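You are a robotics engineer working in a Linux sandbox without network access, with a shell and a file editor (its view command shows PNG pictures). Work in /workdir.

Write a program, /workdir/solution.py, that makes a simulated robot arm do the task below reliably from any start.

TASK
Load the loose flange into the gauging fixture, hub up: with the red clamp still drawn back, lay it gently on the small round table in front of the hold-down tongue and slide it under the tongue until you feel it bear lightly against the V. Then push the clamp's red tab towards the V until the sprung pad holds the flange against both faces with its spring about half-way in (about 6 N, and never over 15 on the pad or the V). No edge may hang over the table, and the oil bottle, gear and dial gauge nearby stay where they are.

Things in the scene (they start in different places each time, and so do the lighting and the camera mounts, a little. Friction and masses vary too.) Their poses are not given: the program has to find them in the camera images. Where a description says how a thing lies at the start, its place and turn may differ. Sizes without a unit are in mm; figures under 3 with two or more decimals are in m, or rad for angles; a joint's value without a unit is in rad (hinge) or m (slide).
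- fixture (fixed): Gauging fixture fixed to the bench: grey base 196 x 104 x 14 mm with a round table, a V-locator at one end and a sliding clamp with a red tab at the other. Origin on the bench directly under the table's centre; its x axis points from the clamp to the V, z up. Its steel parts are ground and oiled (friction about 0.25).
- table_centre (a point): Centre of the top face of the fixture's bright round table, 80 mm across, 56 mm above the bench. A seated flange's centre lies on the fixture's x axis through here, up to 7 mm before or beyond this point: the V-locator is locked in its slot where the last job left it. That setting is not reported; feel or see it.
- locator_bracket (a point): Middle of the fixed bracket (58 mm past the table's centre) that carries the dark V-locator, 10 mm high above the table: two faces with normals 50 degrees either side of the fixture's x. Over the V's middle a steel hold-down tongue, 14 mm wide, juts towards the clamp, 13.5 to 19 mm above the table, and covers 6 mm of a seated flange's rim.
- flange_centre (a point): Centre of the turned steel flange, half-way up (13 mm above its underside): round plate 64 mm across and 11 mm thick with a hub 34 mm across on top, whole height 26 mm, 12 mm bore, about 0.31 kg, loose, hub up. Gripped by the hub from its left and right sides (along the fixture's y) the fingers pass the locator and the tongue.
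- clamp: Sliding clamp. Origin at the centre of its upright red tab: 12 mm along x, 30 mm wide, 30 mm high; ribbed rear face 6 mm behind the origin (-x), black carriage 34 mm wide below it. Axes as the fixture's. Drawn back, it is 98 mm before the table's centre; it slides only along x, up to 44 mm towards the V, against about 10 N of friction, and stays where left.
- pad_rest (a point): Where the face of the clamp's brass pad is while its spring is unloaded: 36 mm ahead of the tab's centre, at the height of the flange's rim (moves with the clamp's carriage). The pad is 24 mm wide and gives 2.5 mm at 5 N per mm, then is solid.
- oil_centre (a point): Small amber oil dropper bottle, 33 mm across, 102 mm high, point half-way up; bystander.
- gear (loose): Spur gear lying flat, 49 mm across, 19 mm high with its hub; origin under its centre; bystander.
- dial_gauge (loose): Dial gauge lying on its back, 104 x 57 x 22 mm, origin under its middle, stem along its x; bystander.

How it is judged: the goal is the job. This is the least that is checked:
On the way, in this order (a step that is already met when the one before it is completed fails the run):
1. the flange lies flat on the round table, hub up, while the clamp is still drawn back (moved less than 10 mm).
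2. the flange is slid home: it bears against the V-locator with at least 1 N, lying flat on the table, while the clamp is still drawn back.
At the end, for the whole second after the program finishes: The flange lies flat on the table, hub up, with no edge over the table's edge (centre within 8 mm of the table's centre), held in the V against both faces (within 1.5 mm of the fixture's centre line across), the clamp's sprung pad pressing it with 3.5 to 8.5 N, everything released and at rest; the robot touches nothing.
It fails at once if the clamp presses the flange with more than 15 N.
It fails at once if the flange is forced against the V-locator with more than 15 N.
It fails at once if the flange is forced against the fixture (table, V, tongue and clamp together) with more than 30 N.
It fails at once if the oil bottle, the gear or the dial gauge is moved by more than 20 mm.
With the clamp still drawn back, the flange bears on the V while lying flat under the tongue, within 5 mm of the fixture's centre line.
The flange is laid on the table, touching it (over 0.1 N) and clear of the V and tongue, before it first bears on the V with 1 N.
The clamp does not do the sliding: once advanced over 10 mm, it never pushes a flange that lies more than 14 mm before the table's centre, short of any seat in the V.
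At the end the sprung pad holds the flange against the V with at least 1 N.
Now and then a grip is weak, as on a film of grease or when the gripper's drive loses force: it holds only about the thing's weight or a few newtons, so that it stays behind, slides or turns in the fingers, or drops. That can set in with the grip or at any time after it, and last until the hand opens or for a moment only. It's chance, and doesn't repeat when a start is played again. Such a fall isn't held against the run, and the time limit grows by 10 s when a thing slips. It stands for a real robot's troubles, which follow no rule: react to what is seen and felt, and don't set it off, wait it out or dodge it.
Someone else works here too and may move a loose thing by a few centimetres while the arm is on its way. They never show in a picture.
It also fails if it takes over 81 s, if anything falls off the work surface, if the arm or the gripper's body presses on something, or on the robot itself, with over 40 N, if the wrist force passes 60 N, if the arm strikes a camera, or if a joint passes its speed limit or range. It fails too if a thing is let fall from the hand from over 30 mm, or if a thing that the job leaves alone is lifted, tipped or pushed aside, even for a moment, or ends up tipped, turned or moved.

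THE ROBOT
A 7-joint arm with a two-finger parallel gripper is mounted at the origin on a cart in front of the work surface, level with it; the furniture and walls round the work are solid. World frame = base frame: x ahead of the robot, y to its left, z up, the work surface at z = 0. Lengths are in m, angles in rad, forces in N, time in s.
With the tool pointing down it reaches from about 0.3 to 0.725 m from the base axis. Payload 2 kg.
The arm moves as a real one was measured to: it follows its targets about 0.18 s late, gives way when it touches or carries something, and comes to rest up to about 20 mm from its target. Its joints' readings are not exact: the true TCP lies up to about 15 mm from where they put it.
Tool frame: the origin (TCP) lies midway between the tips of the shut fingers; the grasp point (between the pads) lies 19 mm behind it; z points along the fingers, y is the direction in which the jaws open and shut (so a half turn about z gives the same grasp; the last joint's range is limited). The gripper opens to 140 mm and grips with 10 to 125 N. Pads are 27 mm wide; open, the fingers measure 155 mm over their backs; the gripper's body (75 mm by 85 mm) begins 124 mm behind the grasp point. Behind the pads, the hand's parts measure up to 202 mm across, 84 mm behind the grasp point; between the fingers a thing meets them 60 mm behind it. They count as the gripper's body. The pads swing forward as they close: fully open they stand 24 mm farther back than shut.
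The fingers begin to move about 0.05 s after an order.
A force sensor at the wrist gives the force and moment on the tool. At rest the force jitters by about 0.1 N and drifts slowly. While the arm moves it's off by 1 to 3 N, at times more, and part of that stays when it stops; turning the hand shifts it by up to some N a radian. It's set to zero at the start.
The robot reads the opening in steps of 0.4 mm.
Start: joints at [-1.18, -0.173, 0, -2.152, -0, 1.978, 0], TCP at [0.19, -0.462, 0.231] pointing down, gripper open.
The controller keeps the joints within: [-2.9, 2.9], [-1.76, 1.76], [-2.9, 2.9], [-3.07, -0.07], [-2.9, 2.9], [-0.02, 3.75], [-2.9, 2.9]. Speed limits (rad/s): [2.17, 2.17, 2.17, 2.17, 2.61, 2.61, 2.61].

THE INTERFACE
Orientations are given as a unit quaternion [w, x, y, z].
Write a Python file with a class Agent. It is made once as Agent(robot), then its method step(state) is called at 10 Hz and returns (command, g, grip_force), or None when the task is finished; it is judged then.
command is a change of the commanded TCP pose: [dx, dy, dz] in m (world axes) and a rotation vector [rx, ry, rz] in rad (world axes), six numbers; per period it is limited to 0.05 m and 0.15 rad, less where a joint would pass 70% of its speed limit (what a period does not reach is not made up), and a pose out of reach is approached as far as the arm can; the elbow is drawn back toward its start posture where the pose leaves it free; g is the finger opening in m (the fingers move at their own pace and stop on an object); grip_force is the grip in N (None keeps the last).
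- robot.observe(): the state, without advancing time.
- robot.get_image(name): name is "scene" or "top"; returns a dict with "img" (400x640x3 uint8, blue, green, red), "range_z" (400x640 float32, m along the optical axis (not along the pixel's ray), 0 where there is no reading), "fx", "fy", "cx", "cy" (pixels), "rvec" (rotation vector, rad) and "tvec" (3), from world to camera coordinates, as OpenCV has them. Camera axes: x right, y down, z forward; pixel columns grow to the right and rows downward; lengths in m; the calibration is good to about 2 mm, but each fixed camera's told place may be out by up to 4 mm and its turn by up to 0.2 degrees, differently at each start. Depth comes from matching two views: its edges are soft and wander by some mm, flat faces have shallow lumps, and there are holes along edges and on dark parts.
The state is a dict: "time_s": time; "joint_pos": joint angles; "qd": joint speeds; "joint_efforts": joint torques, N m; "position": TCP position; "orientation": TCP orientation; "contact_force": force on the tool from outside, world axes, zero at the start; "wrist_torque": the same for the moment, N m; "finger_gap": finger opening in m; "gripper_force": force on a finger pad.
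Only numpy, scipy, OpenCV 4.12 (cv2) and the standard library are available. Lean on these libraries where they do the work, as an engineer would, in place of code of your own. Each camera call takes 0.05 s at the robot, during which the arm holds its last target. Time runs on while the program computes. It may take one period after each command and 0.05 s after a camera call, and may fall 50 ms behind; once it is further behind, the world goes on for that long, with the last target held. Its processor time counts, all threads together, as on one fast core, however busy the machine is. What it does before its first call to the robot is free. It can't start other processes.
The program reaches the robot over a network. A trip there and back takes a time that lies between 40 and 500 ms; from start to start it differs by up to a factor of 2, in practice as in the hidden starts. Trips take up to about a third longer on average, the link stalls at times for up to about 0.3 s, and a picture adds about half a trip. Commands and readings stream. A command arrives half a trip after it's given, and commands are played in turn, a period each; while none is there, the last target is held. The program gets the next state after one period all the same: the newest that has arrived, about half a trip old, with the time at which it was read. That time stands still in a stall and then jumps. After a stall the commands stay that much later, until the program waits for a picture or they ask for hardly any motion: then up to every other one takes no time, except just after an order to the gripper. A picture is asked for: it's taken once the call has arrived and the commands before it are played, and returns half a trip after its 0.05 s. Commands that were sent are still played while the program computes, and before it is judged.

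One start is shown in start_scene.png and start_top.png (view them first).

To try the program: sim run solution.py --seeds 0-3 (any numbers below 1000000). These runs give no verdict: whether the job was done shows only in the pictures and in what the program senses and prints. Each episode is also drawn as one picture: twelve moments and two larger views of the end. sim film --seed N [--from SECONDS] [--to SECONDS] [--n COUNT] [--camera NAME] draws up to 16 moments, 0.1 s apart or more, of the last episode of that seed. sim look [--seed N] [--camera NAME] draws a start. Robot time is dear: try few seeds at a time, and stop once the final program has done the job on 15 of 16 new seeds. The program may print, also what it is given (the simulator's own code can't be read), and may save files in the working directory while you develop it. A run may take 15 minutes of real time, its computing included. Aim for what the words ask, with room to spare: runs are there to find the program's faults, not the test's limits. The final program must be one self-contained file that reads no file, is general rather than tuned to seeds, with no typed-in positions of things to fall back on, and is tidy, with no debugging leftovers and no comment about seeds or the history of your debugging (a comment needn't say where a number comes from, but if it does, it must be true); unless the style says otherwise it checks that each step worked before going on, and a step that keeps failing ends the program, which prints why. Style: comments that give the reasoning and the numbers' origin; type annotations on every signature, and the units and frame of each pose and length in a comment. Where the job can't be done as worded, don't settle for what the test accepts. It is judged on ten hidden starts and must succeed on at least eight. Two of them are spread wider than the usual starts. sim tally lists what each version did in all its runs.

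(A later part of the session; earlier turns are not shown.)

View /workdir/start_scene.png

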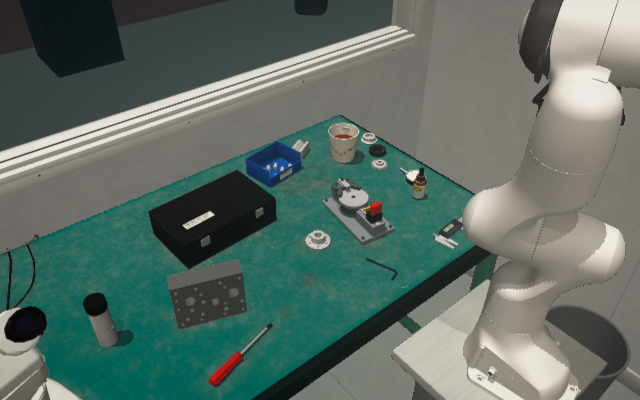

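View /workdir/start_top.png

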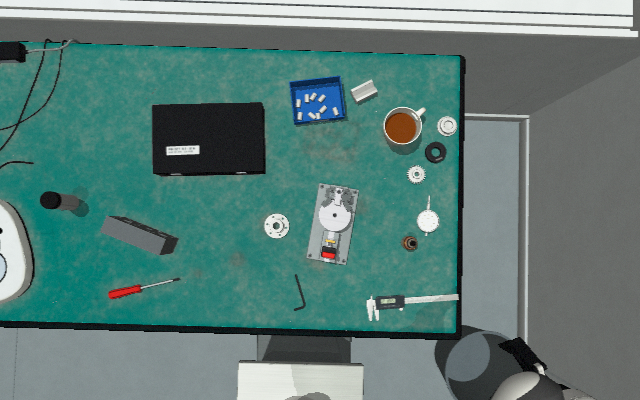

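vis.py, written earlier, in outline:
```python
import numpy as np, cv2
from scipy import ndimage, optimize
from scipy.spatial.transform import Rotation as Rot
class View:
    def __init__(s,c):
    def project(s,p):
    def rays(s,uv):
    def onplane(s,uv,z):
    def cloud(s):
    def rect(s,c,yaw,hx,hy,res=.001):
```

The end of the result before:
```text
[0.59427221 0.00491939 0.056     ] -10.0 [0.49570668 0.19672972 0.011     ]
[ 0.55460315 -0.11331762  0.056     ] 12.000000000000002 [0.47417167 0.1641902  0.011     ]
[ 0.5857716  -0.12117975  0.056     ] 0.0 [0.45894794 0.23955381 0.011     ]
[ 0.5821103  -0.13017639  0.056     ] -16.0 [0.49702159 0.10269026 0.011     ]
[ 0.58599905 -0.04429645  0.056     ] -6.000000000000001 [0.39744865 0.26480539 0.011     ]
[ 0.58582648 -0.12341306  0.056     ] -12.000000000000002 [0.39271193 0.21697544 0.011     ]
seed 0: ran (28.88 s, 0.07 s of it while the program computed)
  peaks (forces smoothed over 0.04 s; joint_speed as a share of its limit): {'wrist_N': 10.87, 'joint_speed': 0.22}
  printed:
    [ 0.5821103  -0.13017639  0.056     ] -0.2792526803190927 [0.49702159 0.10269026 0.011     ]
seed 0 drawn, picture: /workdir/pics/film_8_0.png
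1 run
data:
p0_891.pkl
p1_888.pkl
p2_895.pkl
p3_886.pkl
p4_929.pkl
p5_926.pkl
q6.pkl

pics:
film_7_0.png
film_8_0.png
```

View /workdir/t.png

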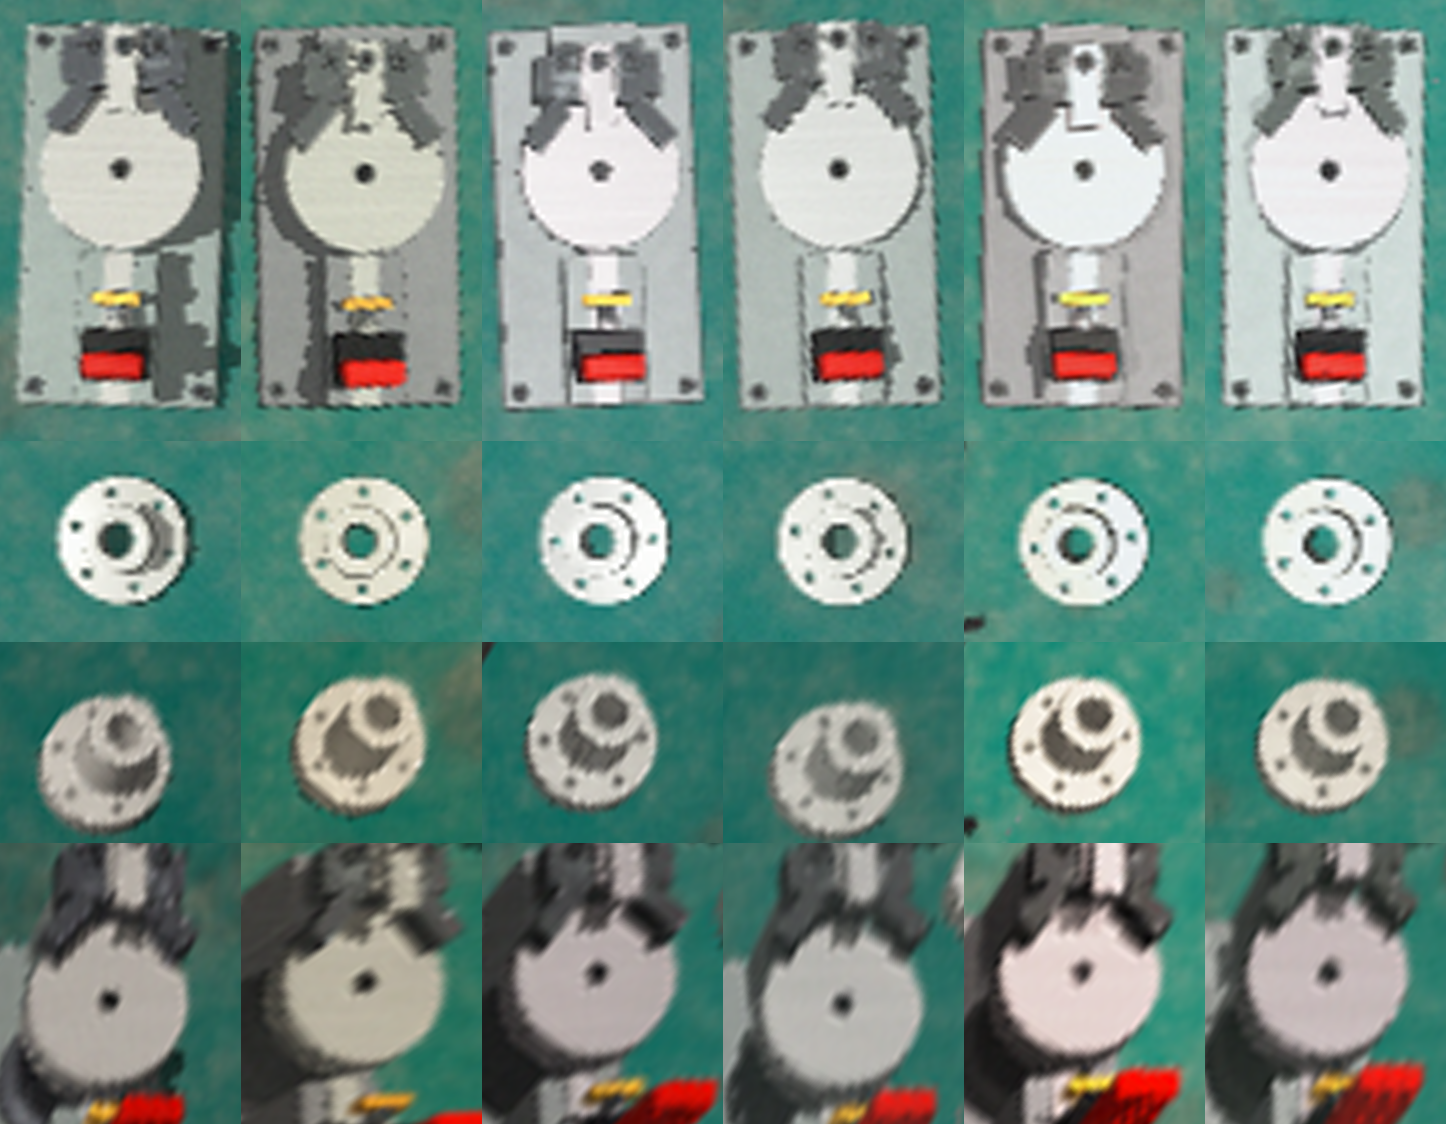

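```bash
cd /workdir; cat > v3.py <<'E'
import pickle,sys,numpy as np,cv2
from vis import *
log,pics=pickle.load(open('data/q6.pkl','rb'))
np.set_printoptions(linewidth=200,precision=1,suppress=True)
for i,(tag,st,p,rv) in enumerate(log):
    if tag in('touch','ramp') and i%2==0 or i%4==0:
        e=(Rot.from_quat(st['orientation'],scalar_first=True)*Rot.from_rotvec(rv).inv()).as_rotvec()
        print(tag,'%.2f'%st['time_s'],p*1e3,(st['position']-p)*1e3,np.degrees(e),st['contact_force'],'%.1f'%(st['finger_gap']*1e3))
rows=[[],[],[]]
for t,s,st in pics[1:]:
    for k,c in enumerate((t,s)):
        v=View(c);u=v.project(st['position']);x,y=u.astype(int)
        x0,y0=x-50,y-(50 if k==0 else 75)
        im=cv2.resize(v.img[y0:y0+100,x0:x0+100],None,fx=4,fy=4,interpolation=cv2.INTER_CUBIC)
        cv2.circle(im,tuple(((u-[x0,y0]+.5)*4).astype(int)),3,(0,0,255),-1);rows[k].append(im)
    z=v.z[y0:y0+100,x0:x0+100];h=cv2.applyColorMap(np.clip((z-1.)*500,0,255).astype(np.uint8),cv2.COLORMAP_TURBO);h[z==0]=0;rows[2].append(cv2.resize(h,None,fx=4,fy=4,interpolation=0))
cv2.imwrite('t.png',np.vstack([np.hstack(r) for r in rows]))
E
python3 v3.py; python3 -c "import matplotlib"
```

View /workdir/t.png

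View /workdir/pics/film_8_0.png

```text
fly 0.00 [ 192.  -458.9  227.7] [-2.  -2.4  0.1] [ 0.   0.  -0.4] [0. 0. 0.] 140.0
fly 0.82 [ 236.5 -405.6  226.4] [-44.  -53.9   0.7] [ 0.1  0.1 -8.9] [-1.3 -0.4  0.2] 80.3
fly 1.23 [ 320.  -305.6  223.9] [ -79.2 -105.8   -1.5] [  0.4   1.1 -17. ] [-1.4 -0.6 -0.2] 69.8
fly 1.62 [ 403.6 -205.6  221.4] [ -77.3 -101.5    1.1] [  0.2   1.1 -17.2] [-2.9  0.9  0.6] 69.8
fly 2.02 [ 448.  -152.4  220.1] [-47.8 -51.3   0.4] [-0.5  1.  -9.8] [-3.9  0.3 -0.8] 69.8
fly 2.42 [ 453.1 -133.1  215.3] [-14.1 -18.2   3.3] [-0.5  0.6 -1.6] [-5.4 -0.6 -0.4] 69.8
fly 2.83 [465.5 -66.9 197. ] [-17.3 -66.4  17.7] [-0.1  0.7  0.2] [-6.2 -2.1  0.3] 69.8
fly 3.23 [481.6  19.6 173. ] [-18.8 -89.1  25.3] [-0.4  0.7  0.7] [-6.  -2.5  0.5] 69.8
fly 3.62 [493.9  85.8 154.7] [-16.5 -67.7  19.5] [-0.5  0.5  0.7] [-6.1 -1.6 -1. ] 69.8
fly 4.03 [497.  102.7 148.5] [-12.9 -16.7   5. ] [0.4 0.5 0.3] [-6.  -0.2 -0.2] 69.8
fly 4.42 [497.  102.7 116.6] [-8.3  1.5 29.9] [0.4 0.6 0.3] [-6.2 -1.2 -0.2] 69.8
fly 4.82 [497.  102.7  73.2] [-3.5  0.9 46.6] [0.5 0.5 0.2] [-5.6 -1.5 -0.1] 69.8
fly 5.22 [497.  102.7  60. ] [-4.7  1.  13.7] [0.5 0.8 0.2] [-5.3 -1.7 -0.2] 69.8
fly 5.62 [497.  102.7  60. ] [-4.5  1.3 -0.4] [0.6 0.9 0.2] [-5.9 -1.3 -0.1] 69.8
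fly 6.03 [497.  102.7  60. ] [-4.4  1.  -0.7] [0.4 0.9 0.2] [-5.8 -1.3 -0.1] 69.8
side 6.42 [497.  101.5  59.7] [-4.3  1.7 -0.5] [0.3 0.9 0.2] [-5.8 -1.3 -0.4] 69.8
side 7.24 [497.   76.7  52.6] [-3.7 24.5  6.4] [0.2 0.8 0. ] [-5.5 -0.6 -0.5] 12.1
side 7.64 [497.   42.9  42.9] [-3.  34.8 10.5] [ 0.1  0.7 -1. ] [-5.7 -1.1 -0.2] 0.0
side 8.04 [497.   32.7  40. ] [-3.4 12.6  4.1] [-0.   0.7 -0.9] [-5.6 -1.1 -0.3] 0.0
side 8.44 [497.   32.7  40. ] [-3.4  2.2  1. ] [-0.1  0.7 -0.9] [-6.1 -1.4  0.2] 0.0
touch 8.84 [497.   32.7  39. ] [-3.3  1.8  2. ] [-0.1  0.7 -0.9] [-5.9 -1.2  0.2] 0.0
touch 9.45 [497.   32.7  37. ] [-3.2  1.   4. ] [-0.1  0.7 -0.9] [-6.  -1.4  0.1] 0.0
touch 9.66 [497.   32.7  35. ] [-3.2  0.9  5.4] [-0.1  0.6 -0.9] [-6.  -1.8  0.3] 0.0
touch 9.86 [497.   32.7  33. ] [-3.2  0.4  5.7] [-0.1  0.6 -0.9] [-6.  -1.5  0.2] 0.0
touch 10.06 [497.   32.7  31. ] [-3.3  0.2  5.5] [-0.1  0.6 -1. ] [-5.8 -1.1  0.2] 0.0
touch 10.26 [497.   32.7  29. ] [-3.3  0.3  5.4] [-0.   0.6 -0.9] [-5.9 -1.3 -0. ] 0.0
touch 10.46 [497.   32.7  27. ] [-3.3  0.3  5.4] [-0.   0.6 -0.9] [-5.6 -1.1 -0.1] 0.0
touch 10.66 [497.   32.7  25. ] [-3.3  0.3  5.5] [-0.   0.6 -0.9] [-5.4 -1.5  0.2] 0.0
touch 10.86 [497.   32.7  23. ] [-3.3  0.3  5.4] [-0.   0.6 -0.9] [-5.9 -1.2  0.3] 0.0
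touch 11.06 [497.   32.7  21. ] [-3.3  0.3  5.4] [-0.   0.6 -0.9] [-5.6 -1.3 -0. ] 0.0
touch 11.26 [497.   32.7  19. ] [-3.3  0.3  5.4] [-0.   0.6 -0.9] [-6.2 -1.5 -0.2] 0.0
touch 11.46 [497.   32.7  17. ] [-3.2  0.3  5.5] [-0.   0.6 -0.9] [-5.7 -1.4 -0.4] 0.0
touch 11.66 [497.   32.7  15. ] [-3.2  0.3  5.5] [-0.   0.6 -0.9] [-5.8 -1.2  0.2] 0.0
touch 11.86 [497.   32.7  13. ] [-3.2  0.3  5.5] [-0.   0.6 -0.9] [-5.6 -1.2 -0.1] 0.0
touch 12.06 [497.   32.7  11. ] [-3.2  0.3  5.5] [-0.   0.6 -0.9] [-5.4 -1.1 -0.4] 0.0
touch 12.26 [497.   32.7   9. ] [-3.2  0.3  5.5] [-0.   0.6 -0.9] [-5.8 -0.9 -0.1] 0.0
touch 12.46 [497.   32.7   7. ] [-3.2  0.4  5.5] [-0.   0.6 -0.9] [-6. -1. -0.] 0.0
touch 12.66 [497.   32.7   5. ] [-3.2  0.3  5.5] [-0.   0.6 -0.9] [-5.4 -1.1  0.1] 0.0
touch 12.86 [497.   32.7   3. ] [-3.2  0.3  5.5] [-0.   0.6 -0.9] [-5.5 -1.2 -0. ] 0.0
touch 13.06 [497.   32.7   1. ] [-3.2  0.4  5.5] [-0.   0.6 -0.9] [-5.4 -1.3  0.1] 0.0
touch 13.26 [497.   32.7  -1. ] [-3.2  0.4  5.5] [-0.   0.6 -0.9] [-5.7 -1.4 -0.2] 0.0
touch 13.46 [497.   32.7  -3. ] [-3.1  0.3  6.5] [-0.   0.6 -0.9] [-8.  -1.2  4.5] 0.0
touch 13.66 [497.   32.7  -5. ] [-3.2  0.3  8.5] [-0.   0.6 -0.9] [-7.7 -1.5  4.7] 0.0
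touch 13.86 [497.   32.7  -7. ] [-3.2  0.4 10.5] [-0.1  0.6 -0.9] [-8.1 -1.4  5.6] 0.0
touch 14.06 [497.   32.7  -9. ] [-3.2  0.3 12.5] [-0.1  0.6 -0.9] [-8.7 -1.3  7.4] 0.0
touch 14.26 [497.   32.7  -9. ] [-3.2  0.3 12.4] [-0.1  0.6 -0.9] [-9.3 -1.4  9.2] 0.0
touch 14.46 [497.   32.7  -9. ] [-3.2  0.4 12.3] [-0.1  0.6 -0.9] [-9.5 -1.4 10.2] 0.0
touch 14.66 [497.   32.7  -9. ] [-3.2  0.4 12.4] [-0.1  0.6 -0.9] [-9.7 -1.4 10.2] 0.0
touch 14.86 [497.   32.7  -9. ] [-3.2  0.3 12.4] [-0.1  0.6 -0.9] [-9.7 -1.4 10.3] 0.0
up 15.68 [497.   32.7  17.5] [ -3.2   0.3 -14.1] [-0.1  0.6 -0.9] [-9.5 -1.5 10.4] 0.0
up 16.07 [497.   32.7  79.4] [  0.5   0.4 -70. ] [-0.1  0.  -0.9] [-5.4 -1.3 -1. ] 0.0
up 16.40 [497.   32.7 135.7] [  5.2   0.  -78.2] [-0.2 -0.4 -0.9] [-6.4 -1.8 -0.1] 0.0
up 16.88 [498.   30.9 150.8] [  3.3   1.1 -27.7] [-0.3 -0.7 -0.8] [-5.4 -1.6  0.2] 0.0
up 17.27 [518.3  -8.  145.8] [-15.9  39.1  -0.7] [-0.3 -0.8 -0.8] [-5.3 -1.  -0.3] 0.0
up 17.68 [552.7 -73.9 137.3] [-40.7  76.4   8.5] [-0.2 -1.1 -0.7] [-6.6 -0.  -0.1] 0.0
up 18.07 [ 578.4 -123.1  130.9] [-34.2  57.6   6.8] [-0.6 -1.1 -0.7] [-5.8 -0.7 -0.2] 0.0
up 18.48 [ 582.1 -130.2  130. ] [-8.7  8.2 -0.9] [-1.3 -1.  -0.6] [-5.2 -1.6 -0.5] 0.0
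up 18.87 [ 582.1 -130.2  130. ] [-0.2 -4.3 -3.4] [-1.4 -0.8 -0.6] [-5.8 -1.4 -0.4] 0.0
up 19.27 [ 582.1 -130.2  130. ] [-0.  -3.9 -3. ] [-1.3 -0.8 -0.6] [-5.7 -1.2 -0.4] 0.0
ramp 19.95 [ 583.1 -130.2  130. ] [-0.9 -3.4 -3.1] [-1.2 -0.8 -0.6] [-5.7 -1.2 -0.2] 0.0
ramp 20.15 [ 584.1 -130.2  130. ] [-1.8 -3.3 -3.1] [-1.2 -0.8 -0.6] [-5.5 -1.2 -0.1] 0.0
ramp 20.35 [ 585.1 -130.2  130. ] [-2.3 -3.  -2.6] [-1.1 -0.9 -0.6] [-5.7 -1.3 -0.2] 0.0
ramp 20.55 [ 586.1 -130.2  130. ] [-2.4 -2.8 -2.3] [-1.1 -0.9 -0.5] [-5.5 -1.5 -0.4] 0.0
ramp 20.75 [ 587.1 -130.2  130. ] [-2.4 -2.6 -2.4] [-1.  -0.9 -0.5] [-5.6 -1.2 -0.2] 0.0
ramp 20.95 [ 588.1 -130.2  130. ] [-2.4 -2.5 -2.5] [-1.  -0.9 -0.5] [-5.8 -1.2 -0.3] 0.0
ramp 21.15 [ 589.1 -130.2  130. ] [-2.3 -2.4 -2.5] [-1.  -0.9 -0.5] [-5.7 -1.1 -0.2] 0.0
ramp 21.35 [ 590.1 -130.2  130. ] [-2.3 -2.3 -2.5] [-0.9 -0.9 -0.4] [-5.9 -1.1  0.1] 0.0
ramp 21.55 [ 591.1 -130.2  130. ] [-2.3 -2.1 -2.5] [-0.9 -0.9 -0.4] [-6.  -0.7 -0.3] 0.0
ramp 21.75 [ 592.1 -130.2  130. ] [-2.2 -2.1 -2.5] [-0.9 -0.9 -0.4] [-5.7 -0.5 -0.5] 0.0
ramp 21.95 [ 593.1 -130.2  130. ] [-2.3 -1.9 -2.6] [-0.8 -0.9 -0.4] [-5.8 -1.  -0.2] 0.0
ramp 22.15 [ 594.1 -130.2  130. ] [-2.2 -1.8 -2.5] [-0.8 -0.9 -0.4] [-5.9 -1.  -0.3] 0.0
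ramp 22.35 [ 595.1 -130.2  130. ] [-2.2 -1.8 -2.5] [-0.8 -1.  -0.3] [-5.9 -0.8 -0.3] 0.0
ramp 22.55 [ 596.1 -130.2  130. ] [-2.2 -1.7 -2.5] [-0.8 -1.  -0.3] [-5.8 -1.1 -0.5] 0.0
ramp 22.75 [ 597.1 -130.2  130. ] [-2.1 -1.6 -2.5] [-0.8 -1.  -0.3] [-5.6 -1.1 -0.5] 0.0
ramp 22.95 [ 597.1 -130.2  130. ] [-1.2 -1.6 -2.5] [-0.7 -1.  -0.3] [-5.8 -1.  -0.2] 0.0
ramp 23.15 [ 597.1 -130.2  130. ] [-0.2 -1.4 -2.5] [-0.7 -1.  -0.3] [-5.7 -1.3 -0.2] 0.0
ramp 23.35 [ 597.1 -130.2  130. ] [ 0.  -1.5 -2.6] [-0.7 -1.  -0.3] [-5.8 -1.2 -0.2] 0.0
ramp 23.55 [ 597.1 -130.2  130. ] [ 0.1 -1.4 -2.6] [-0.7 -1.  -0.3] [-5.9 -1.2 -0.1] 0.0
ramp 23.75 [ 596.1 -130.2  130. ] [ 1.1 -1.3 -2.6] [-0.7 -1.  -0.3] [-6.1 -1.3 -0.2] 0.0
ramp 23.95 [ 595.1 -130.2  130. ] [ 2.1 -1.3 -2.7] [-0.7 -1.  -0.3] [-5.8 -1.3 -0.3] 0.0
ramp 24.06 [ 594.1 -130.2  130. ] [ 3.  -1.3 -2.6] [-0.6 -1.  -0.3] [-5.9 -1.4 -0.4] 0.0
ramp 24.35 [ 593.1 -130.2  130. ] [ 3.9 -1.5 -2.7] [-0.6 -0.9 -0.3] [-5.6 -1.5 -0.3] 0.0
ramp 24.55 [ 592.1 -130.2  130. ] [ 4.9 -1.6 -2.7] [-0.6 -0.9 -0.3] [-5.6 -1.5 -0.3] 0.0
ramp 24.75 [ 591.1 -130.2  130. ] [ 5.8 -1.6 -2.7] [-0.6 -0.9 -0.3] [-6.  -1.4 -0.2] 0.0
ramp 24.95 [ 590.1 -130.2  130. ] [ 6.6 -1.9 -2.7] [-0.6 -0.9 -0.3] [-5.8 -1.4 -0.2] 0.0
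ramp 25.15 [ 589.1 -130.2  130. ] [ 7.5 -2.  -2.7] [-0.6 -0.9 -0.3] [-5.8 -1.4 -0.3] 0.0
ramp 25.35 [ 588.1 -130.2  130. ] [ 8.3 -2.1 -2.8] [-0.6 -0.9 -0.4] [-6.1 -1.3 -0.3] 0.0
ramp 25.55 [ 587.1 -130.2  130. ] [ 9.2 -2.2 -2.8] [-0.6 -0.9 -0.4] [-5.9 -1.5 -0.2] 0.0
ramp 25.74 [ 586.1 -130.2  130. ] [10.  -2.4 -2.9] [-0.6 -0.9 -0.4] [-5.7 -1.2  0.1] 0.0
ramp 25.95 [ 585.1 -130.2  130. ] [10.5 -2.5 -3.4] [-0.5 -0.8 -0.4] [-5.7 -1.3  0.2] 0.0
ramp 26.15 [ 584.1 -130.2  130. ] [10.8 -2.6 -4. ] [-0.5 -0.7 -0.5] [-5.7 -1.5  0. ] 0.0
ramp 26.35 [ 583.1 -130.2  130. ] [11.1 -2.6 -4.7] [-0.5 -0.6 -0.5] [-5.8 -1.5 -0.2] 0.0
ramp 26.55 [ 582.1 -130.2  130. ] [11.4 -2.6 -5.3] [-0.5 -0.6 -0.5] [-6.  -1.5 -0.3] 0.0
ramp 26.75 [ 582.1 -130.2  130. ] [10.7 -2.7 -5.8] [-0.4 -0.5 -0.5] [-5.8 -1.7 -0.4] 0.0
ramp 26.92 [ 582.1 -130.2  130. ] [10.  -2.7 -6. ] [-0.4 -0.5 -0.5] [-5.9 -1.6 -0.3] 0.0
ramp 27.15 [ 582.1 -130.2  130. ] [ 8.8 -2.5 -5.9] [-0.4 -0.4 -0.5] [-5.6 -1.4 -0.3] 0.0
ramp 27.35 [ 582.1 -130.2  130. ] [ 8.4 -2.5 -5.7] [-0.4 -0.4 -0.5] [-5.5 -1.3 -0.5] 0.0
Traceback (most recent call last):
  File "<string>", line 1, in <module>
    import matplotlib
ModuleNotFoundError: No module named 'matplotlib'
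```

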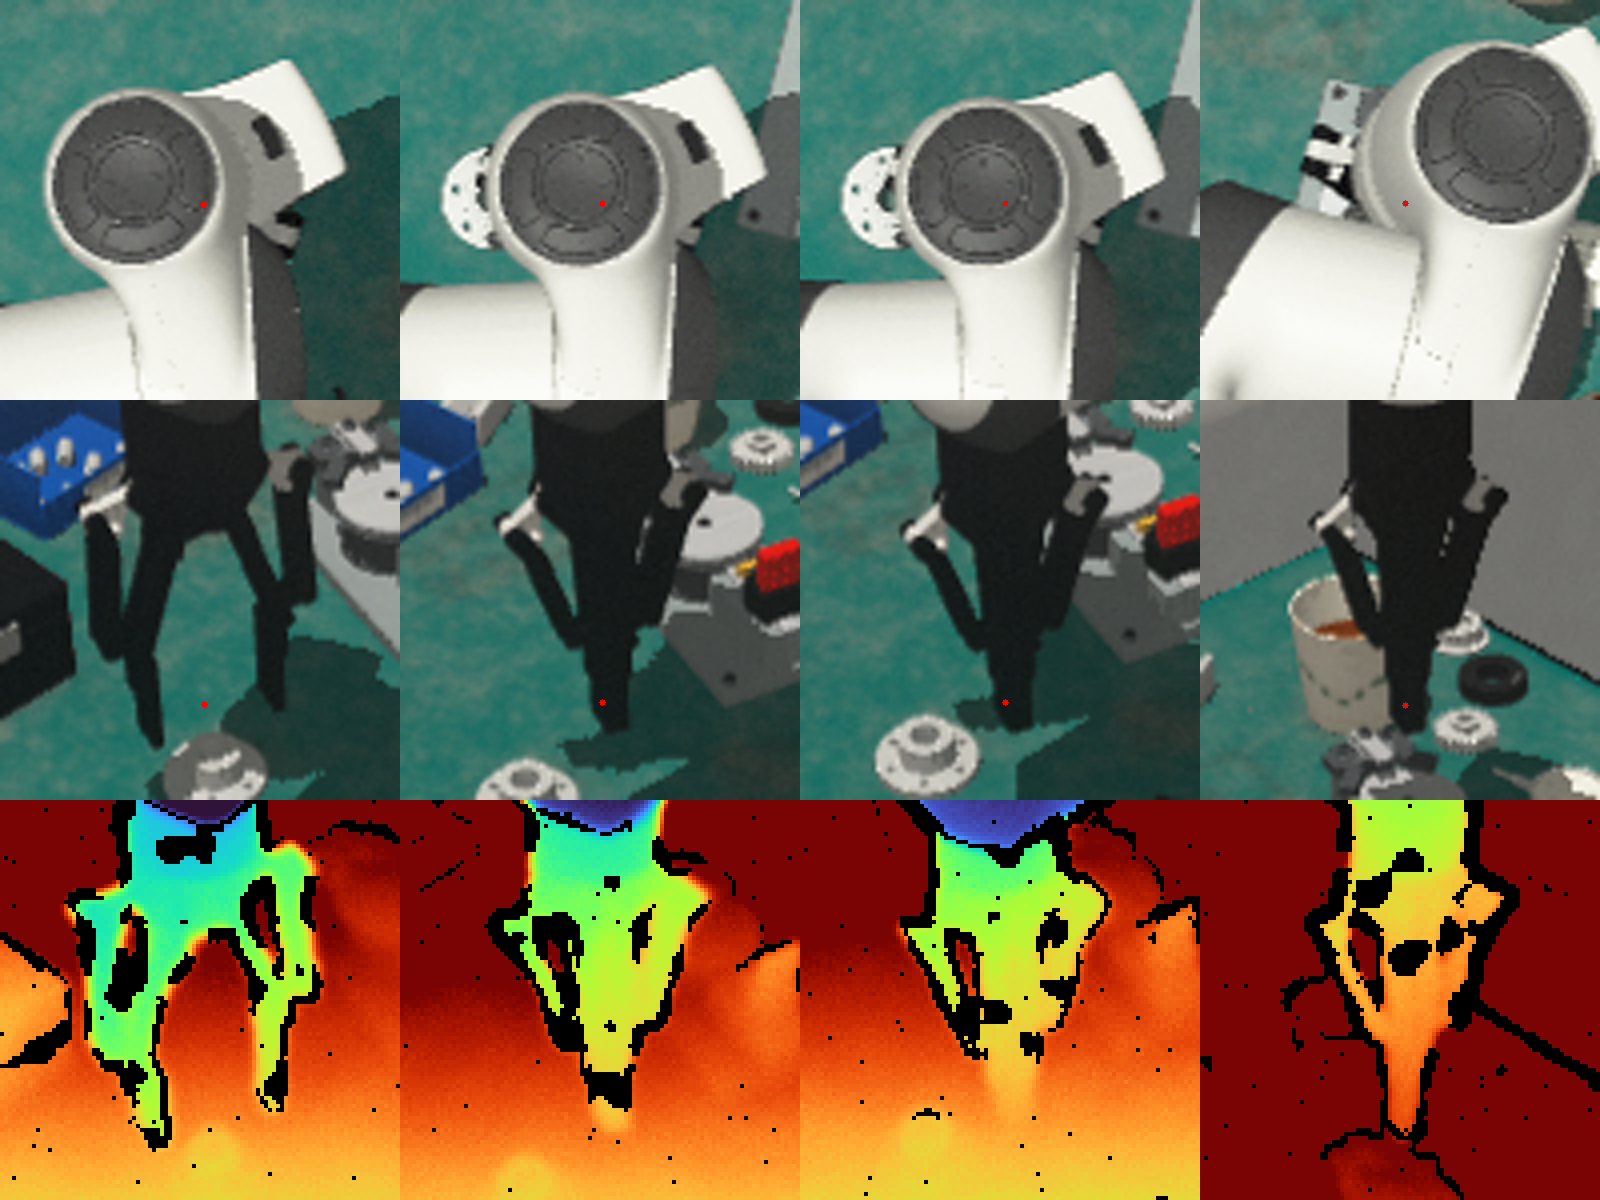

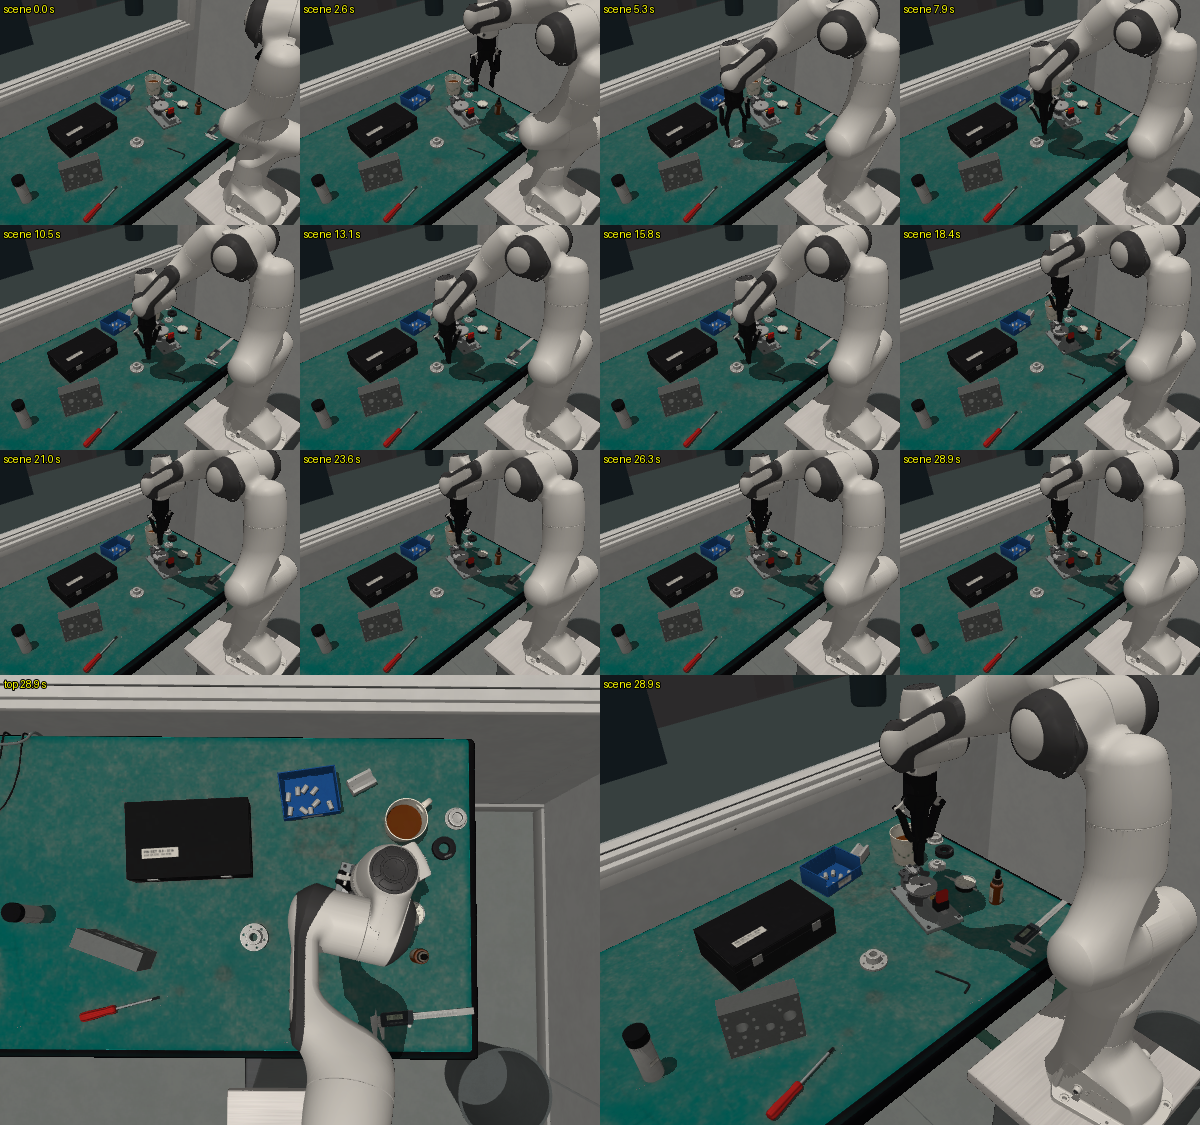

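```bash
cd /workdir; cat > kin.py <<'E'
import numpy as np
from scipy.spatial.transform import Rotation as Rot
DH=[(0,.333,0),(0,0,-np.pi/2),(0,.316,np.pi/2),(.0825,0,np.pi/2),(-.0825,.384,-np.pi/2),(0,0,np.pi/2),(.088,0,np.pi/2)]
def fk(q):
    T=np.eye(4);O=[];Z=[]
    for (a,d,al),t in zip(DH,q):
        ca,sa,c,s=np.cos(al),np.sin(al),np.cos(t),np.sin(t)
        T=T@np.array([[c,-s,0,a],[s*ca,c*ca,-sa,-d*sa],[s*sa,c*sa,ca,d*ca],[0,0,0,1]]);O.append(T[:3,3]);Z.append(T[:3,2])
    return T,np.array(O),np.array(Z)
def jac(q,p):
    T,O,Z=fk(q);return np.vstack([np.cross(Z,p-O).T,Z.T])
E
cat > v4.py <<'E'
import pickle
from kin import *
log,pics=pickle.load(open('data/q6.pkl','rb'))
np.set_printoptions(linewidth=220,precision=1,suppress=True)
for i in (0,100,200):
    st=log[i][1];T,_,_=fk(st['joint_pos']);print(1e3*T[:3,:3].T@(st['position']-T[:3,3]),(Rot.from_matrix(T[:3,:3]).inv()*Rot.from_quat(st['orientation'],scalar_first=True)).as_rotvec(degrees=True))
for i,(tag,st,p,rv) in enumerate(log):
    if i%3==0 and i>50:
        p=log[i-4][2]+[0,0,.0033]
        e=(Rot.from_rotvec(rv)*Rot.from_quat(st['orientation'],scalar_first=True).inv()).as_rotvec()
        dq=np.linalg.pinv(jac(st['joint_pos'],st['position']))@np.r_[p-st['position'],e]
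        print(tag,'%.1f'%st['time_s'],st['joint_pos']*1e3,dq*1e3,st['joint_efforts'],st['wrist_torque']*10)
E
python3 v4.py
```

```text
[ -0.   -0.  350.9] [0. 0. 0.]
[ -0.   -0.  350.9] [ 0. -0.  0.]
[  0.   -0.  350.9] [0. 0. 0.]
fly 5.5 [  -71.2    66.7   272.7 -2347.6    -6.9  2397.7   482.3] [  2.6  -6.3  -0.3  -0.6 -17.1   8.6  17.9] [  0.6 -30.6  -0.1  21.3  -0.4   3.3   0.3] [-1.1  1.2  0.4]
fly 5.8 [  -43.5    67.1   245.5 -2347.7    -6.9  2399.3   482.4] [  2.2  -7.2  -0.4  -0.5 -14.6   7.   16.1] [  0.6 -30.7  -0.2  21.2  -0.2   3.3   0.3] [-1.   1.2  0.5]
fly 6.1 [  -19.1    67.1   221.1 -2347.6    -6.9  2399.7   482.4] [  2.   -7.5  -0.2  -0.5 -12.4   6.7  14.5] [  0.6 -30.9  -0.2  21.3  -0.2   3.3   0.3] [-1.1  1.4  0.5]
side 6.4 [    2.9    67.2   199.2 -2347.7    -6.9  2399.9   482.3] [  1.8  -7.8  -0.1  -0.5 -10.4   6.4  13.1] [  0.6 -31.1  -0.2  21.3  -0.1   3.3   0.3] [-0.8  1.2  0.4]
side 7.1 [   24.3    67.1   177.2 -2347.6    -6.9  2400.2   482.4] [ 1.9 -8.   0.3 -0.5 -8.5  6.1 11.7] [  0.5 -31.2  -0.5  21.1  -0.    3.3   0.2] [-0.6  1.3  0.4]
side 7.4 [   30.7    67.1   152.7 -2352.3    -6.9  2406.4   480.2] [ 0.2 -7.7  0.2 -4.5 -6.7  9.  -7.2] [  0.  -30.8  -0.8  20.6  -0.2   3.3  -0.4] [-0.5  1.2  0.5]
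side 7.7 [   30.7    67.9   106.6 -2371.5    -6.9  2427.5   438.6] [ -1.5  -5.3  -0.6  -3.1  -3.4   9.3 -16.5] [ -0.8 -30.7  -0.4  20.5  -0.    3.3  -0.3] [-0.7  1.3  0.3]
side 8.0 [   21.8    74.1    69.  -2385.6    -6.9  2448.1   391.4] [ -3.2  -4.6  -1.6  -2.3  -0.8   9.2 -20.4] [ -0.6 -31.   -0.2  20.4   0.1   3.3  -0.3] [-1.1  1.3  0.4]
side 8.3 [   16.5    78.7    54.  -2389.6    -6.9  2456.1   370.8] [ -3.5  -5.2  -1.5  -2.6   0.5   9.4 -21.2] [ -0.4 -31.1  -0.3  20.2   0.1   3.3  -0.3] [-1.1  1.4  0.4]
side 8.6 [   16.5    78.8    53.8 -2389.6    -6.9  2456.4   370.1] [ -3.4  -5.3  -1.5  -2.6   0.5   9.1 -20.6] [ -0.2 -31.   -0.6  20.2   0.1   3.3  -0.4] [-0.6  1.5  0.4]
touch 9.4 [   16.5    78.7    51.5 -2389.5    -6.9  2456.6   368.5] [ -2.1  -5.2  -0.3  -2.6   0.7   9.  -19. ] [  0.2 -31.   -0.6  20.2   0.2   3.3  -0.3] [-0.8  1.4  0.5]
touch 9.7 [   16.5    79.4    51.2 -2390.4    -6.9  2458.6   368.3] [ -2.   -3.9  -0.2  -2.2   0.6   9.5 -18.7] [  0.5 -30.8  -0.6  20.    0.1   3.3  -0.3] [-0.8  1.5  0.4]
touch 10.0 [   17.1    85.1    49.3 -2392.3    -6.9  2466.3   367.6] [ -1.4  -3.3   0.4  -1.7   0.1   9.5 -17.7] [  0.6 -31.   -0.5  20.    0.2   3.2  -0.3] [-1.   1.4  0.3]
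touch 10.3 [   20.4    91.8    46.  -2393.6    -6.9  2474.1   367.4] [ -1.4  -3.7   0.4  -1.9   0.    9.3 -17.5] [  0.5 -31.2  -0.6  19.9   0.1   3.3  -0.3] [-0.7  1.3  0.5]
touch 10.6 [   23.7    98.1    42.7 -2394.8    -6.9  2481.8   367.4] [ -1.5  -3.7   0.5  -2.   -0.    9.4 -17.5] [  0.6 -31.3  -0.6  19.8   0.2   3.3  -0.3] [-0.7  1.3  0.3]
touch 10.9 [   26.6   104.5    39.8 -2396.1    -6.9  2489.4   367.4] [ -1.6  -3.6   0.6  -1.9  -0.1   9.4 -17.5] [  0.7 -31.4  -0.6  19.7   0.1   3.3  -0.3] [-0.7  1.4  0.4]
touch 11.2 [   29.2   111.     37.2 -2397.2    -6.9  2497.    367.4] [ -1.7  -3.6   0.6  -1.9  -0.1   9.4 -17.4] [  0.6 -31.5  -0.6  19.6   0.2   3.3  -0.3] [-0.8  1.5  0.5]
touch 11.5 [   31.5   117.5    34.9 -2398.3    -6.9  2504.7   367.5] [ -1.8  -3.6   0.7  -2.   -0.2   9.4 -17.4] [  0.6 -31.6  -0.6  19.5   0.1   3.3  -0.3] [-0.9  1.5  0.3]
touch 11.8 [   33.6   124.     32.8 -2399.3    -6.9  2512.1   367.4] [ -1.8  -3.5   0.8  -2.   -0.2   9.6 -17.3] [  0.6 -31.7  -0.6  19.4   0.1   3.3  -0.3] [-0.9  1.3  0.3]
touch 12.1 [   35.4   130.7    30.9 -2400.2    -6.9  2519.8   367.3] [ -1.9  -3.6   0.8  -2.1  -0.3   9.4 -17.2] [  0.5 -31.8  -0.6  19.3   0.1   3.3  -0.3] [-0.8  1.3  0.4]
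touch 12.4 [   37.1   137.4    29.2 -2401.     -6.8  2527.4   367.3] [ -1.9  -3.6   0.9  -2.1  -0.4   9.4 -17.2] [  0.6 -31.9  -0.5  19.2   0.1   3.3  -0.3] [-0.6  1.4  0.4]
touch 12.7 [   38.6   144.2    27.6 -2401.8    -6.9  2535.    367.3] [ -2.   -3.7   1.   -2.1  -0.4   9.4 -17.1] [  0.6 -32.   -0.5  19.    0.2   3.3  -0.3] [-0.8  1.3  0.4]
touch 13.0 [   39.8   151.     26.3 -2402.5    -6.9  2542.5   367.3] [ -2.   -3.6   1.1  -2.1  -0.5   9.4 -17. ] [  0.6 -32.2  -0.5  18.9   0.2   3.3  -0.3] [-1.   1.3  0.3]
touch 13.3 [   41.1   157.8    25.1 -2403.1    -6.9  2550.1   367.2] [ -2.2  -3.6   1.1  -2.1  -0.6   9.4 -16.9] [  0.6 -32.2  -0.5  18.8   0.1   3.3  -0.3] [-0.9  1.4  0.4]
touch 13.6 [   42.1   160.1    24.  -2403.3    -6.9  2552.5   367.2] [ -2.1   1.    1.1  -2.5  -0.7  14.4 -16.8] [  0.6 -31.4  -0.5  18.4   0.1   3.4  -0.3] [-1.1  7.6  0.5]
touch 13.9 [   43.2   160.1    23.2 -2403.5    -6.9  2552.8   367.2] [ -2.2   8.    0.9  -2.9  -0.8  21.6 -16.7] [  0.6 -30.7  -0.6  17.9   0.1   3.5  -0.3] [-1.1  8.   0.4]
touch 14.2 [   44.    160.     22.3 -2403.8    -6.9  2553.2   367.2] [ -2.2  15.    0.9  -3.2  -0.9  28.7 -16.7] [  0.6 -29.8  -0.6  17.5   0.1   3.5  -0.3] [-1.1 10.9  0.5]
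touch 14.5 [   44.9   160.2    21.7 -2404.     -6.9  2553.6   367.2] [ -2.3  21.8   0.8  -3.5  -0.9  35.8 -16.6] [  0.6 -29.4  -0.6  17.2   0.2   3.6  -0.3] [-1.3 13.3  0.5]
touch 14.8 [   45.5   160.1    21.1 -2403.9    -6.9  2553.5   367.2] [ -2.3  21.9   0.8  -3.6  -0.8  35.9 -16.7] [  0.6 -29.3  -0.6  17.2   0.2   3.6  -0.3] [-1.2 13.2  0.3]
up 15.5 [   46.5   160.     20.2 -2403.9    -6.9  2553.6   367.2] [ -2.4  21.9   0.8  -3.6  -0.4  35.9 -16.9] [  0.5 -29.4  -0.7  17.2   0.2   3.6  -0.3] [-1.2 13.4  0.4]
up 15.8 [   46.6   159.9    20.1 -2404.     -6.9  2553.6   367.1] [ -2.5  18.    0.9  -3.2  -0.2  31.5 -17. ] [  0.6 -31.5  -0.6  18.4   0.2   3.4  -0.3] [-1.  11.6  0.4]
up 16.1 [   46.8   148.6    19.6 -2402.6    -6.9  2551.1   366.5] [ -2.6 -27.3   1.6   0.6   2.5 -27.8 -18.5] [  0.6 -36.3  -0.6  21.3   0.2   1.9  -0.3] [-0.9  1.4  0.4]
up 16.4 [   47.1    62.6    19.6 -2377.4    -6.9  2446.1   366.1] [ -1.5 -34.5   0.6  -2.    6.3 -38.6 -20.9] [  0.6 -32.9  -0.7  21.8   0.4   1.9  -0.3] [-0.6  1.4  0.4]
up 16.7 [   47.6   -31.6    19.6 -2344.6    -6.9  2326.    365.9] [ -0.2 -23.6  -1.3   8.3   8.8 -44.8 -22.5] [  0.6 -29.6  -0.9  22.7   0.5   1.8  -0.3] [-0.9  1.7  0.4]
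up 17.0 [   47.8   -77.7    19.4 -2314.5    -6.9  2247.9   365.5] [  0.4 -24.3  -2.2  17.7   9.6 -53.  -22.9] [  0.6 -29.7  -0.9  23.7   0.5   1.9  -0.3] [-0.9  2.   0.4]
up 17.3 [   47.9   -95.5    17.6 -2299.8    -6.9  2218.6   363.1] [ -0.3 -11.8  -3.5  15.4   9.2 -41.4 -23.8] [ -0.1 -28.9  -1.5  24.2   0.5   1.9  -0.3] [-0.5  1.6  0.5]
up 17.6 [   46.    -88.6   -15.3 -2289.9    -6.9  2218.6   326.5] [ -7.9  20.6 -11.5  41.6   5.1 -38.2 -35. ] [ -1.9 -27.5  -1.6  24.7   0.5   2.2  -0.4] [-0.1  2.5  0.5]
up 17.9 [    6.4   -26.4   -59.9 -2226.6    -6.9  2218.5   242.5] [-10.4  38.6 -11.7  58.    8.3 -37.6 -39.9] [ -1.1 -30.1  -0.9  24.6   0.7   2.2  -0.3] [-0.6  2.3  0.5]
up 18.2 [  -48.9    70.    -95.  -2127.5    -6.9  2218.5   151.6] [-10.9  38.7  -6.   64.4  21.2 -46.9 -41.3] [ -0.5 -33.9  -0.5  24.5   1.3   1.9  -0.3] [-0.9  2.   0.4]
up 18.5 [  -96.    154.1  -108.3 -2034.1    -2.2  2208.5    88.4] [-10.5  26.7   0.2  56.1  26.9 -50.3 -36.5] [ -0.2 -37.1  -0.5  24.5   1.5   1.9  -0.4] [-1.1  1.8  0.4]
up 18.8 [ -113.6   189.   -108.3 -1993.      0.5  2200.     69.4] [ -6.9   7.6   3.8  34.5  24.9 -45.8 -28. ] [ -0.7 -38.2  -0.1  24.7   1.5   1.9  -0.4] [-0.9  1.9  0.3]
up 19.1 [ -113.8   190.5  -108.2 -1989.6     0.5  2197.7    69.4] [ -6.9   6.1   3.9  31.3  24.9 -43.5 -27.9] [ -1.1 -37.9   0.4  24.7   1.3   1.9  -0.3] [-0.6  2.1  0.4]
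ramp 19.4 [ -120.6   190.5  -101.1 -1989.5     0.5  2197.6    69.4] [ -6.6   6.1   3.6  31.2  23.2 -43.4 -26.7] [ -1.2 -37.9   0.3  24.7   1.2   1.9  -0.2] [-0.6  2.1  0.4]
ramp 20.1 [ -131.8   190.5   -89.4 -1989.2     0.5  2197.6    69.4] [ -6.1   5.9   3.1  30.8  20.5 -43.4 -24.8] [ -1.2 -37.8   0.4  24.8   1.2   1.9  -0.3] [-0.4  2.1  0.3]
ramp 20.4 [ -138.2   191.3   -82.3 -1986.3     0.5  2196.1    69.3] [ -5.8   9.2   2.9  33.8  19.2 -43.6 -23.3] [ -1.2 -37.7   0.5  24.7   1.1   1.9  -0.3] [-0.6  2.1  0.3]
ramp 20.8 [ -144.7   195.2   -75.2 -1980.8     0.4  2194.7    69.4] [ -5.5   9.4   2.8  34.1  17.9 -43.8 -21.8] [ -1.1 -37.9   0.5  24.8   1.    1.9  -0.2] [-0.5  2.   0.4]
ramp 21.0 [ -150.3   199.3   -69.  -1975.2     0.5  2193.1    69.4] [ -5.2   9.5   2.6  34.4  16.6 -43.9 -20.4] [ -1.1 -38.1   0.6  24.8   1.    1.9  -0.2] [-0.6  2.1  0.4]
ramp 21.4 [ -155.5   203.5   -63.2 -1969.2     0.4  2191.4    69.4] [ -4.9   9.4   2.5  34.3  15.5 -43.9 -19.1] [ -1.1 -38.3   0.6  24.8   0.9   1.9  -0.2] [-0.5  2.3  0.5]
ramp 21.6 [ -159.9   207.6   -58.2 -1963.4     0.5  2189.7    69.4] [ -4.7   9.5   2.4  34.4  14.4 -43.9 -17.8] [ -1.2 -38.3   0.6  24.8   0.9   1.9  -0.2] [-0.6  2.1  0.5]
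ramp 21.9 [ -163.7   211.8   -53.8 -1957.5     0.5  2188.     69.4] [ -4.5   9.5   2.2  34.5  13.5 -43.9 -16.6] [ -1.1 -38.6   0.7  24.8   0.9   1.9  -0.1] [-0.6  2.2  0.4]
ramp 22.2 [ -167.1   215.8   -49.8 -1951.6     0.5  2186.3    69.4] [ -4.3   9.6   2.1  34.6  12.7 -44.  -15.5] [ -1.1 -38.7   0.7  24.9   0.9   1.9  -0.1] [-0.6  2.2  0.5]
ramp 22.6 [ -170.    220.    -46.3 -1945.7     0.5  2184.6    69.4] [ -4.1   9.7   2.   34.6  12.  -44.  -14.4] [ -1.2 -38.8   0.7  24.9   0.8   1.9  -0.1] [-0.7  2.2  0.4]
ramp 22.9 [ -172.6   224.2   -43.2 -1939.8     0.5  2182.9    69.4] [ -3.9   9.7   1.9  34.7  11.2 -44.  -13.4] [ -1.1 -39.    0.7  24.9   0.8   1.9  -0. ] [-0.8  2.1  0.4]
ramp 23.1 [ -174.7   228.1   -40.5 -1934.2     0.5  2181.3    69.4] [ -3.8  10.    1.8  35.2  10.7 -44.2 -12.5] [ -1.1 -39.1   0.7  24.9   0.7   1.9  -0.1] [-0.8  2.1  0.4]
ramp 23.4 [ -176.9   229.2   -38.3 -1933.      0.5  2181.     69.4] [ -3.6   8.9   1.8  34.   10.1 -43.9 -12.1] [ -1.1 -39.2   0.8  24.9   0.8   1.9  -0.1] [-0.7  2.2  0.5]
ramp 23.8 [ -178.8   229.1   -36.3 -1932.9     0.5  2180.9    69.3] [ -3.4   9.    1.7  33.9   9.6 -43.8 -11.6] [ -1.1 -39.1   0.8  24.9   0.7   2.    0. ] [-0.8  2.2  0.3]
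ramp 24.1 [ -180.6   229.1   -34.7 -1932.9     0.5  2180.7    69.4] [ -3.3   7.6   1.6  31.9   9.  -43.1 -11.5] [ -1.1 -39.3   0.7  24.6   0.7   1.9  -0.1] [-0.7  2.2  0.4]
ramp 24.4 [ -182.3   229.1   -33.4 -1933.      0.5  2180.4    69.4] [ -3.2   3.4   1.6  26.    8.5 -41.  -11.7] [ -1.1 -39.4   0.8  24.5   0.7   1.9  -0.1] [-0.8  2.1  0.5]
ramp 24.6 [ -183.    229.1   -32.7 -1933.      0.5  2180.2    69.4] [ -3.4  -0.8   1.3  20.1   8.3 -39.  -12. ] [ -1.2 -39.5   0.8  24.3   0.7   1.9  -0.1] [-0.8  2.2  0.4]
ramp 24.9 [ -184.7   229.1   -31.7 -1932.9     0.5  2179.8    69.4] [ -3.2  -5.    1.4  14.1   7.8 -36.9 -12.3] [ -1.1 -39.7   0.9  24.    0.7   1.8  -0.1] [-0.7  2.1  0.4]
ramp 25.2 [ -186.1   229.1   -30.7 -1933.      0.4  2179.4    69.4] [ -3.2  -9.2   1.3   8.2   7.4 -34.7 -12.5] [ -1.1 -39.8   0.8  23.8   0.6   1.9  -0.1] [-0.8  2.1  0.4]
ramp 25.6 [ -187.6   229.1   -29.7 -1932.9     0.5  2179.     69.4] [ -3.1 -13.4   1.3   2.2   7.  -32.6 -12.8] [ -1.1 -40.    0.8  23.5   0.6   1.9  -0.1] [-0.8  2.1  0.4]
ramp 25.9 [ -188.8   229.1   -29.  -1933.5     0.5  2178.9    69.4] [ -3.  -17.6   1.3  -3.2   6.7 -30.7 -13.1] [ -1.2 -40.3   0.8  23.3   0.6   1.9  -0.1] [-0.9  2.1  0.4]
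ramp 26.1 [ -190.    229.1   -28.2 -1935.6     0.5  2178.9    69.4] [ -3.  -21.8   1.3  -7.1   6.4 -29.  -13.4] [ -1.1 -40.7   0.8  23.4   0.6   2.   -0.1] [-0.9  2.2  0.4]
ramp 26.4 [ -191.1   229.2   -27.7 -1937.5     0.5  2178.9    69.4] [ -2.9 -26.1   1.3 -11.2   6.  -27.2 -13.8] [ -1.2 -41.    0.9  23.4   0.5   2.1  -0.1] [-0.9  2.1  0.4]
ramp 26.8 [ -192.2   229.1   -27.1 -1939.6     0.5  2178.8    69.4] [ -2.9 -30.1   1.3 -15.    5.7 -25.4 -14.1] [ -1.1 -41.4   0.8  23.3   0.5   2.1  -0.2] [-0.9  2.   0.4]
ramp 26.9 [ -192.7   228.    -26.8 -1941.5     0.5  2178.9    69.4] [ -3.  -31.9   1.2 -17.1   5.6 -24.3 -14.4] [ -1.1 -41.3   0.8  23.3   0.5   2.1  -0.2] [-0.9  2.   0.3]
ramp 27.4 [ -194.1   223.8   -25.7 -1946.3     0.5  2178.9    69.4] [ -2.7 -27.7   1.3 -12.1   5.3 -24.4 -14.2] [ -1.1 -41.1   0.8  23.4   0.5   2.2  -0.1] [-0.8  1.8  0.3]
```

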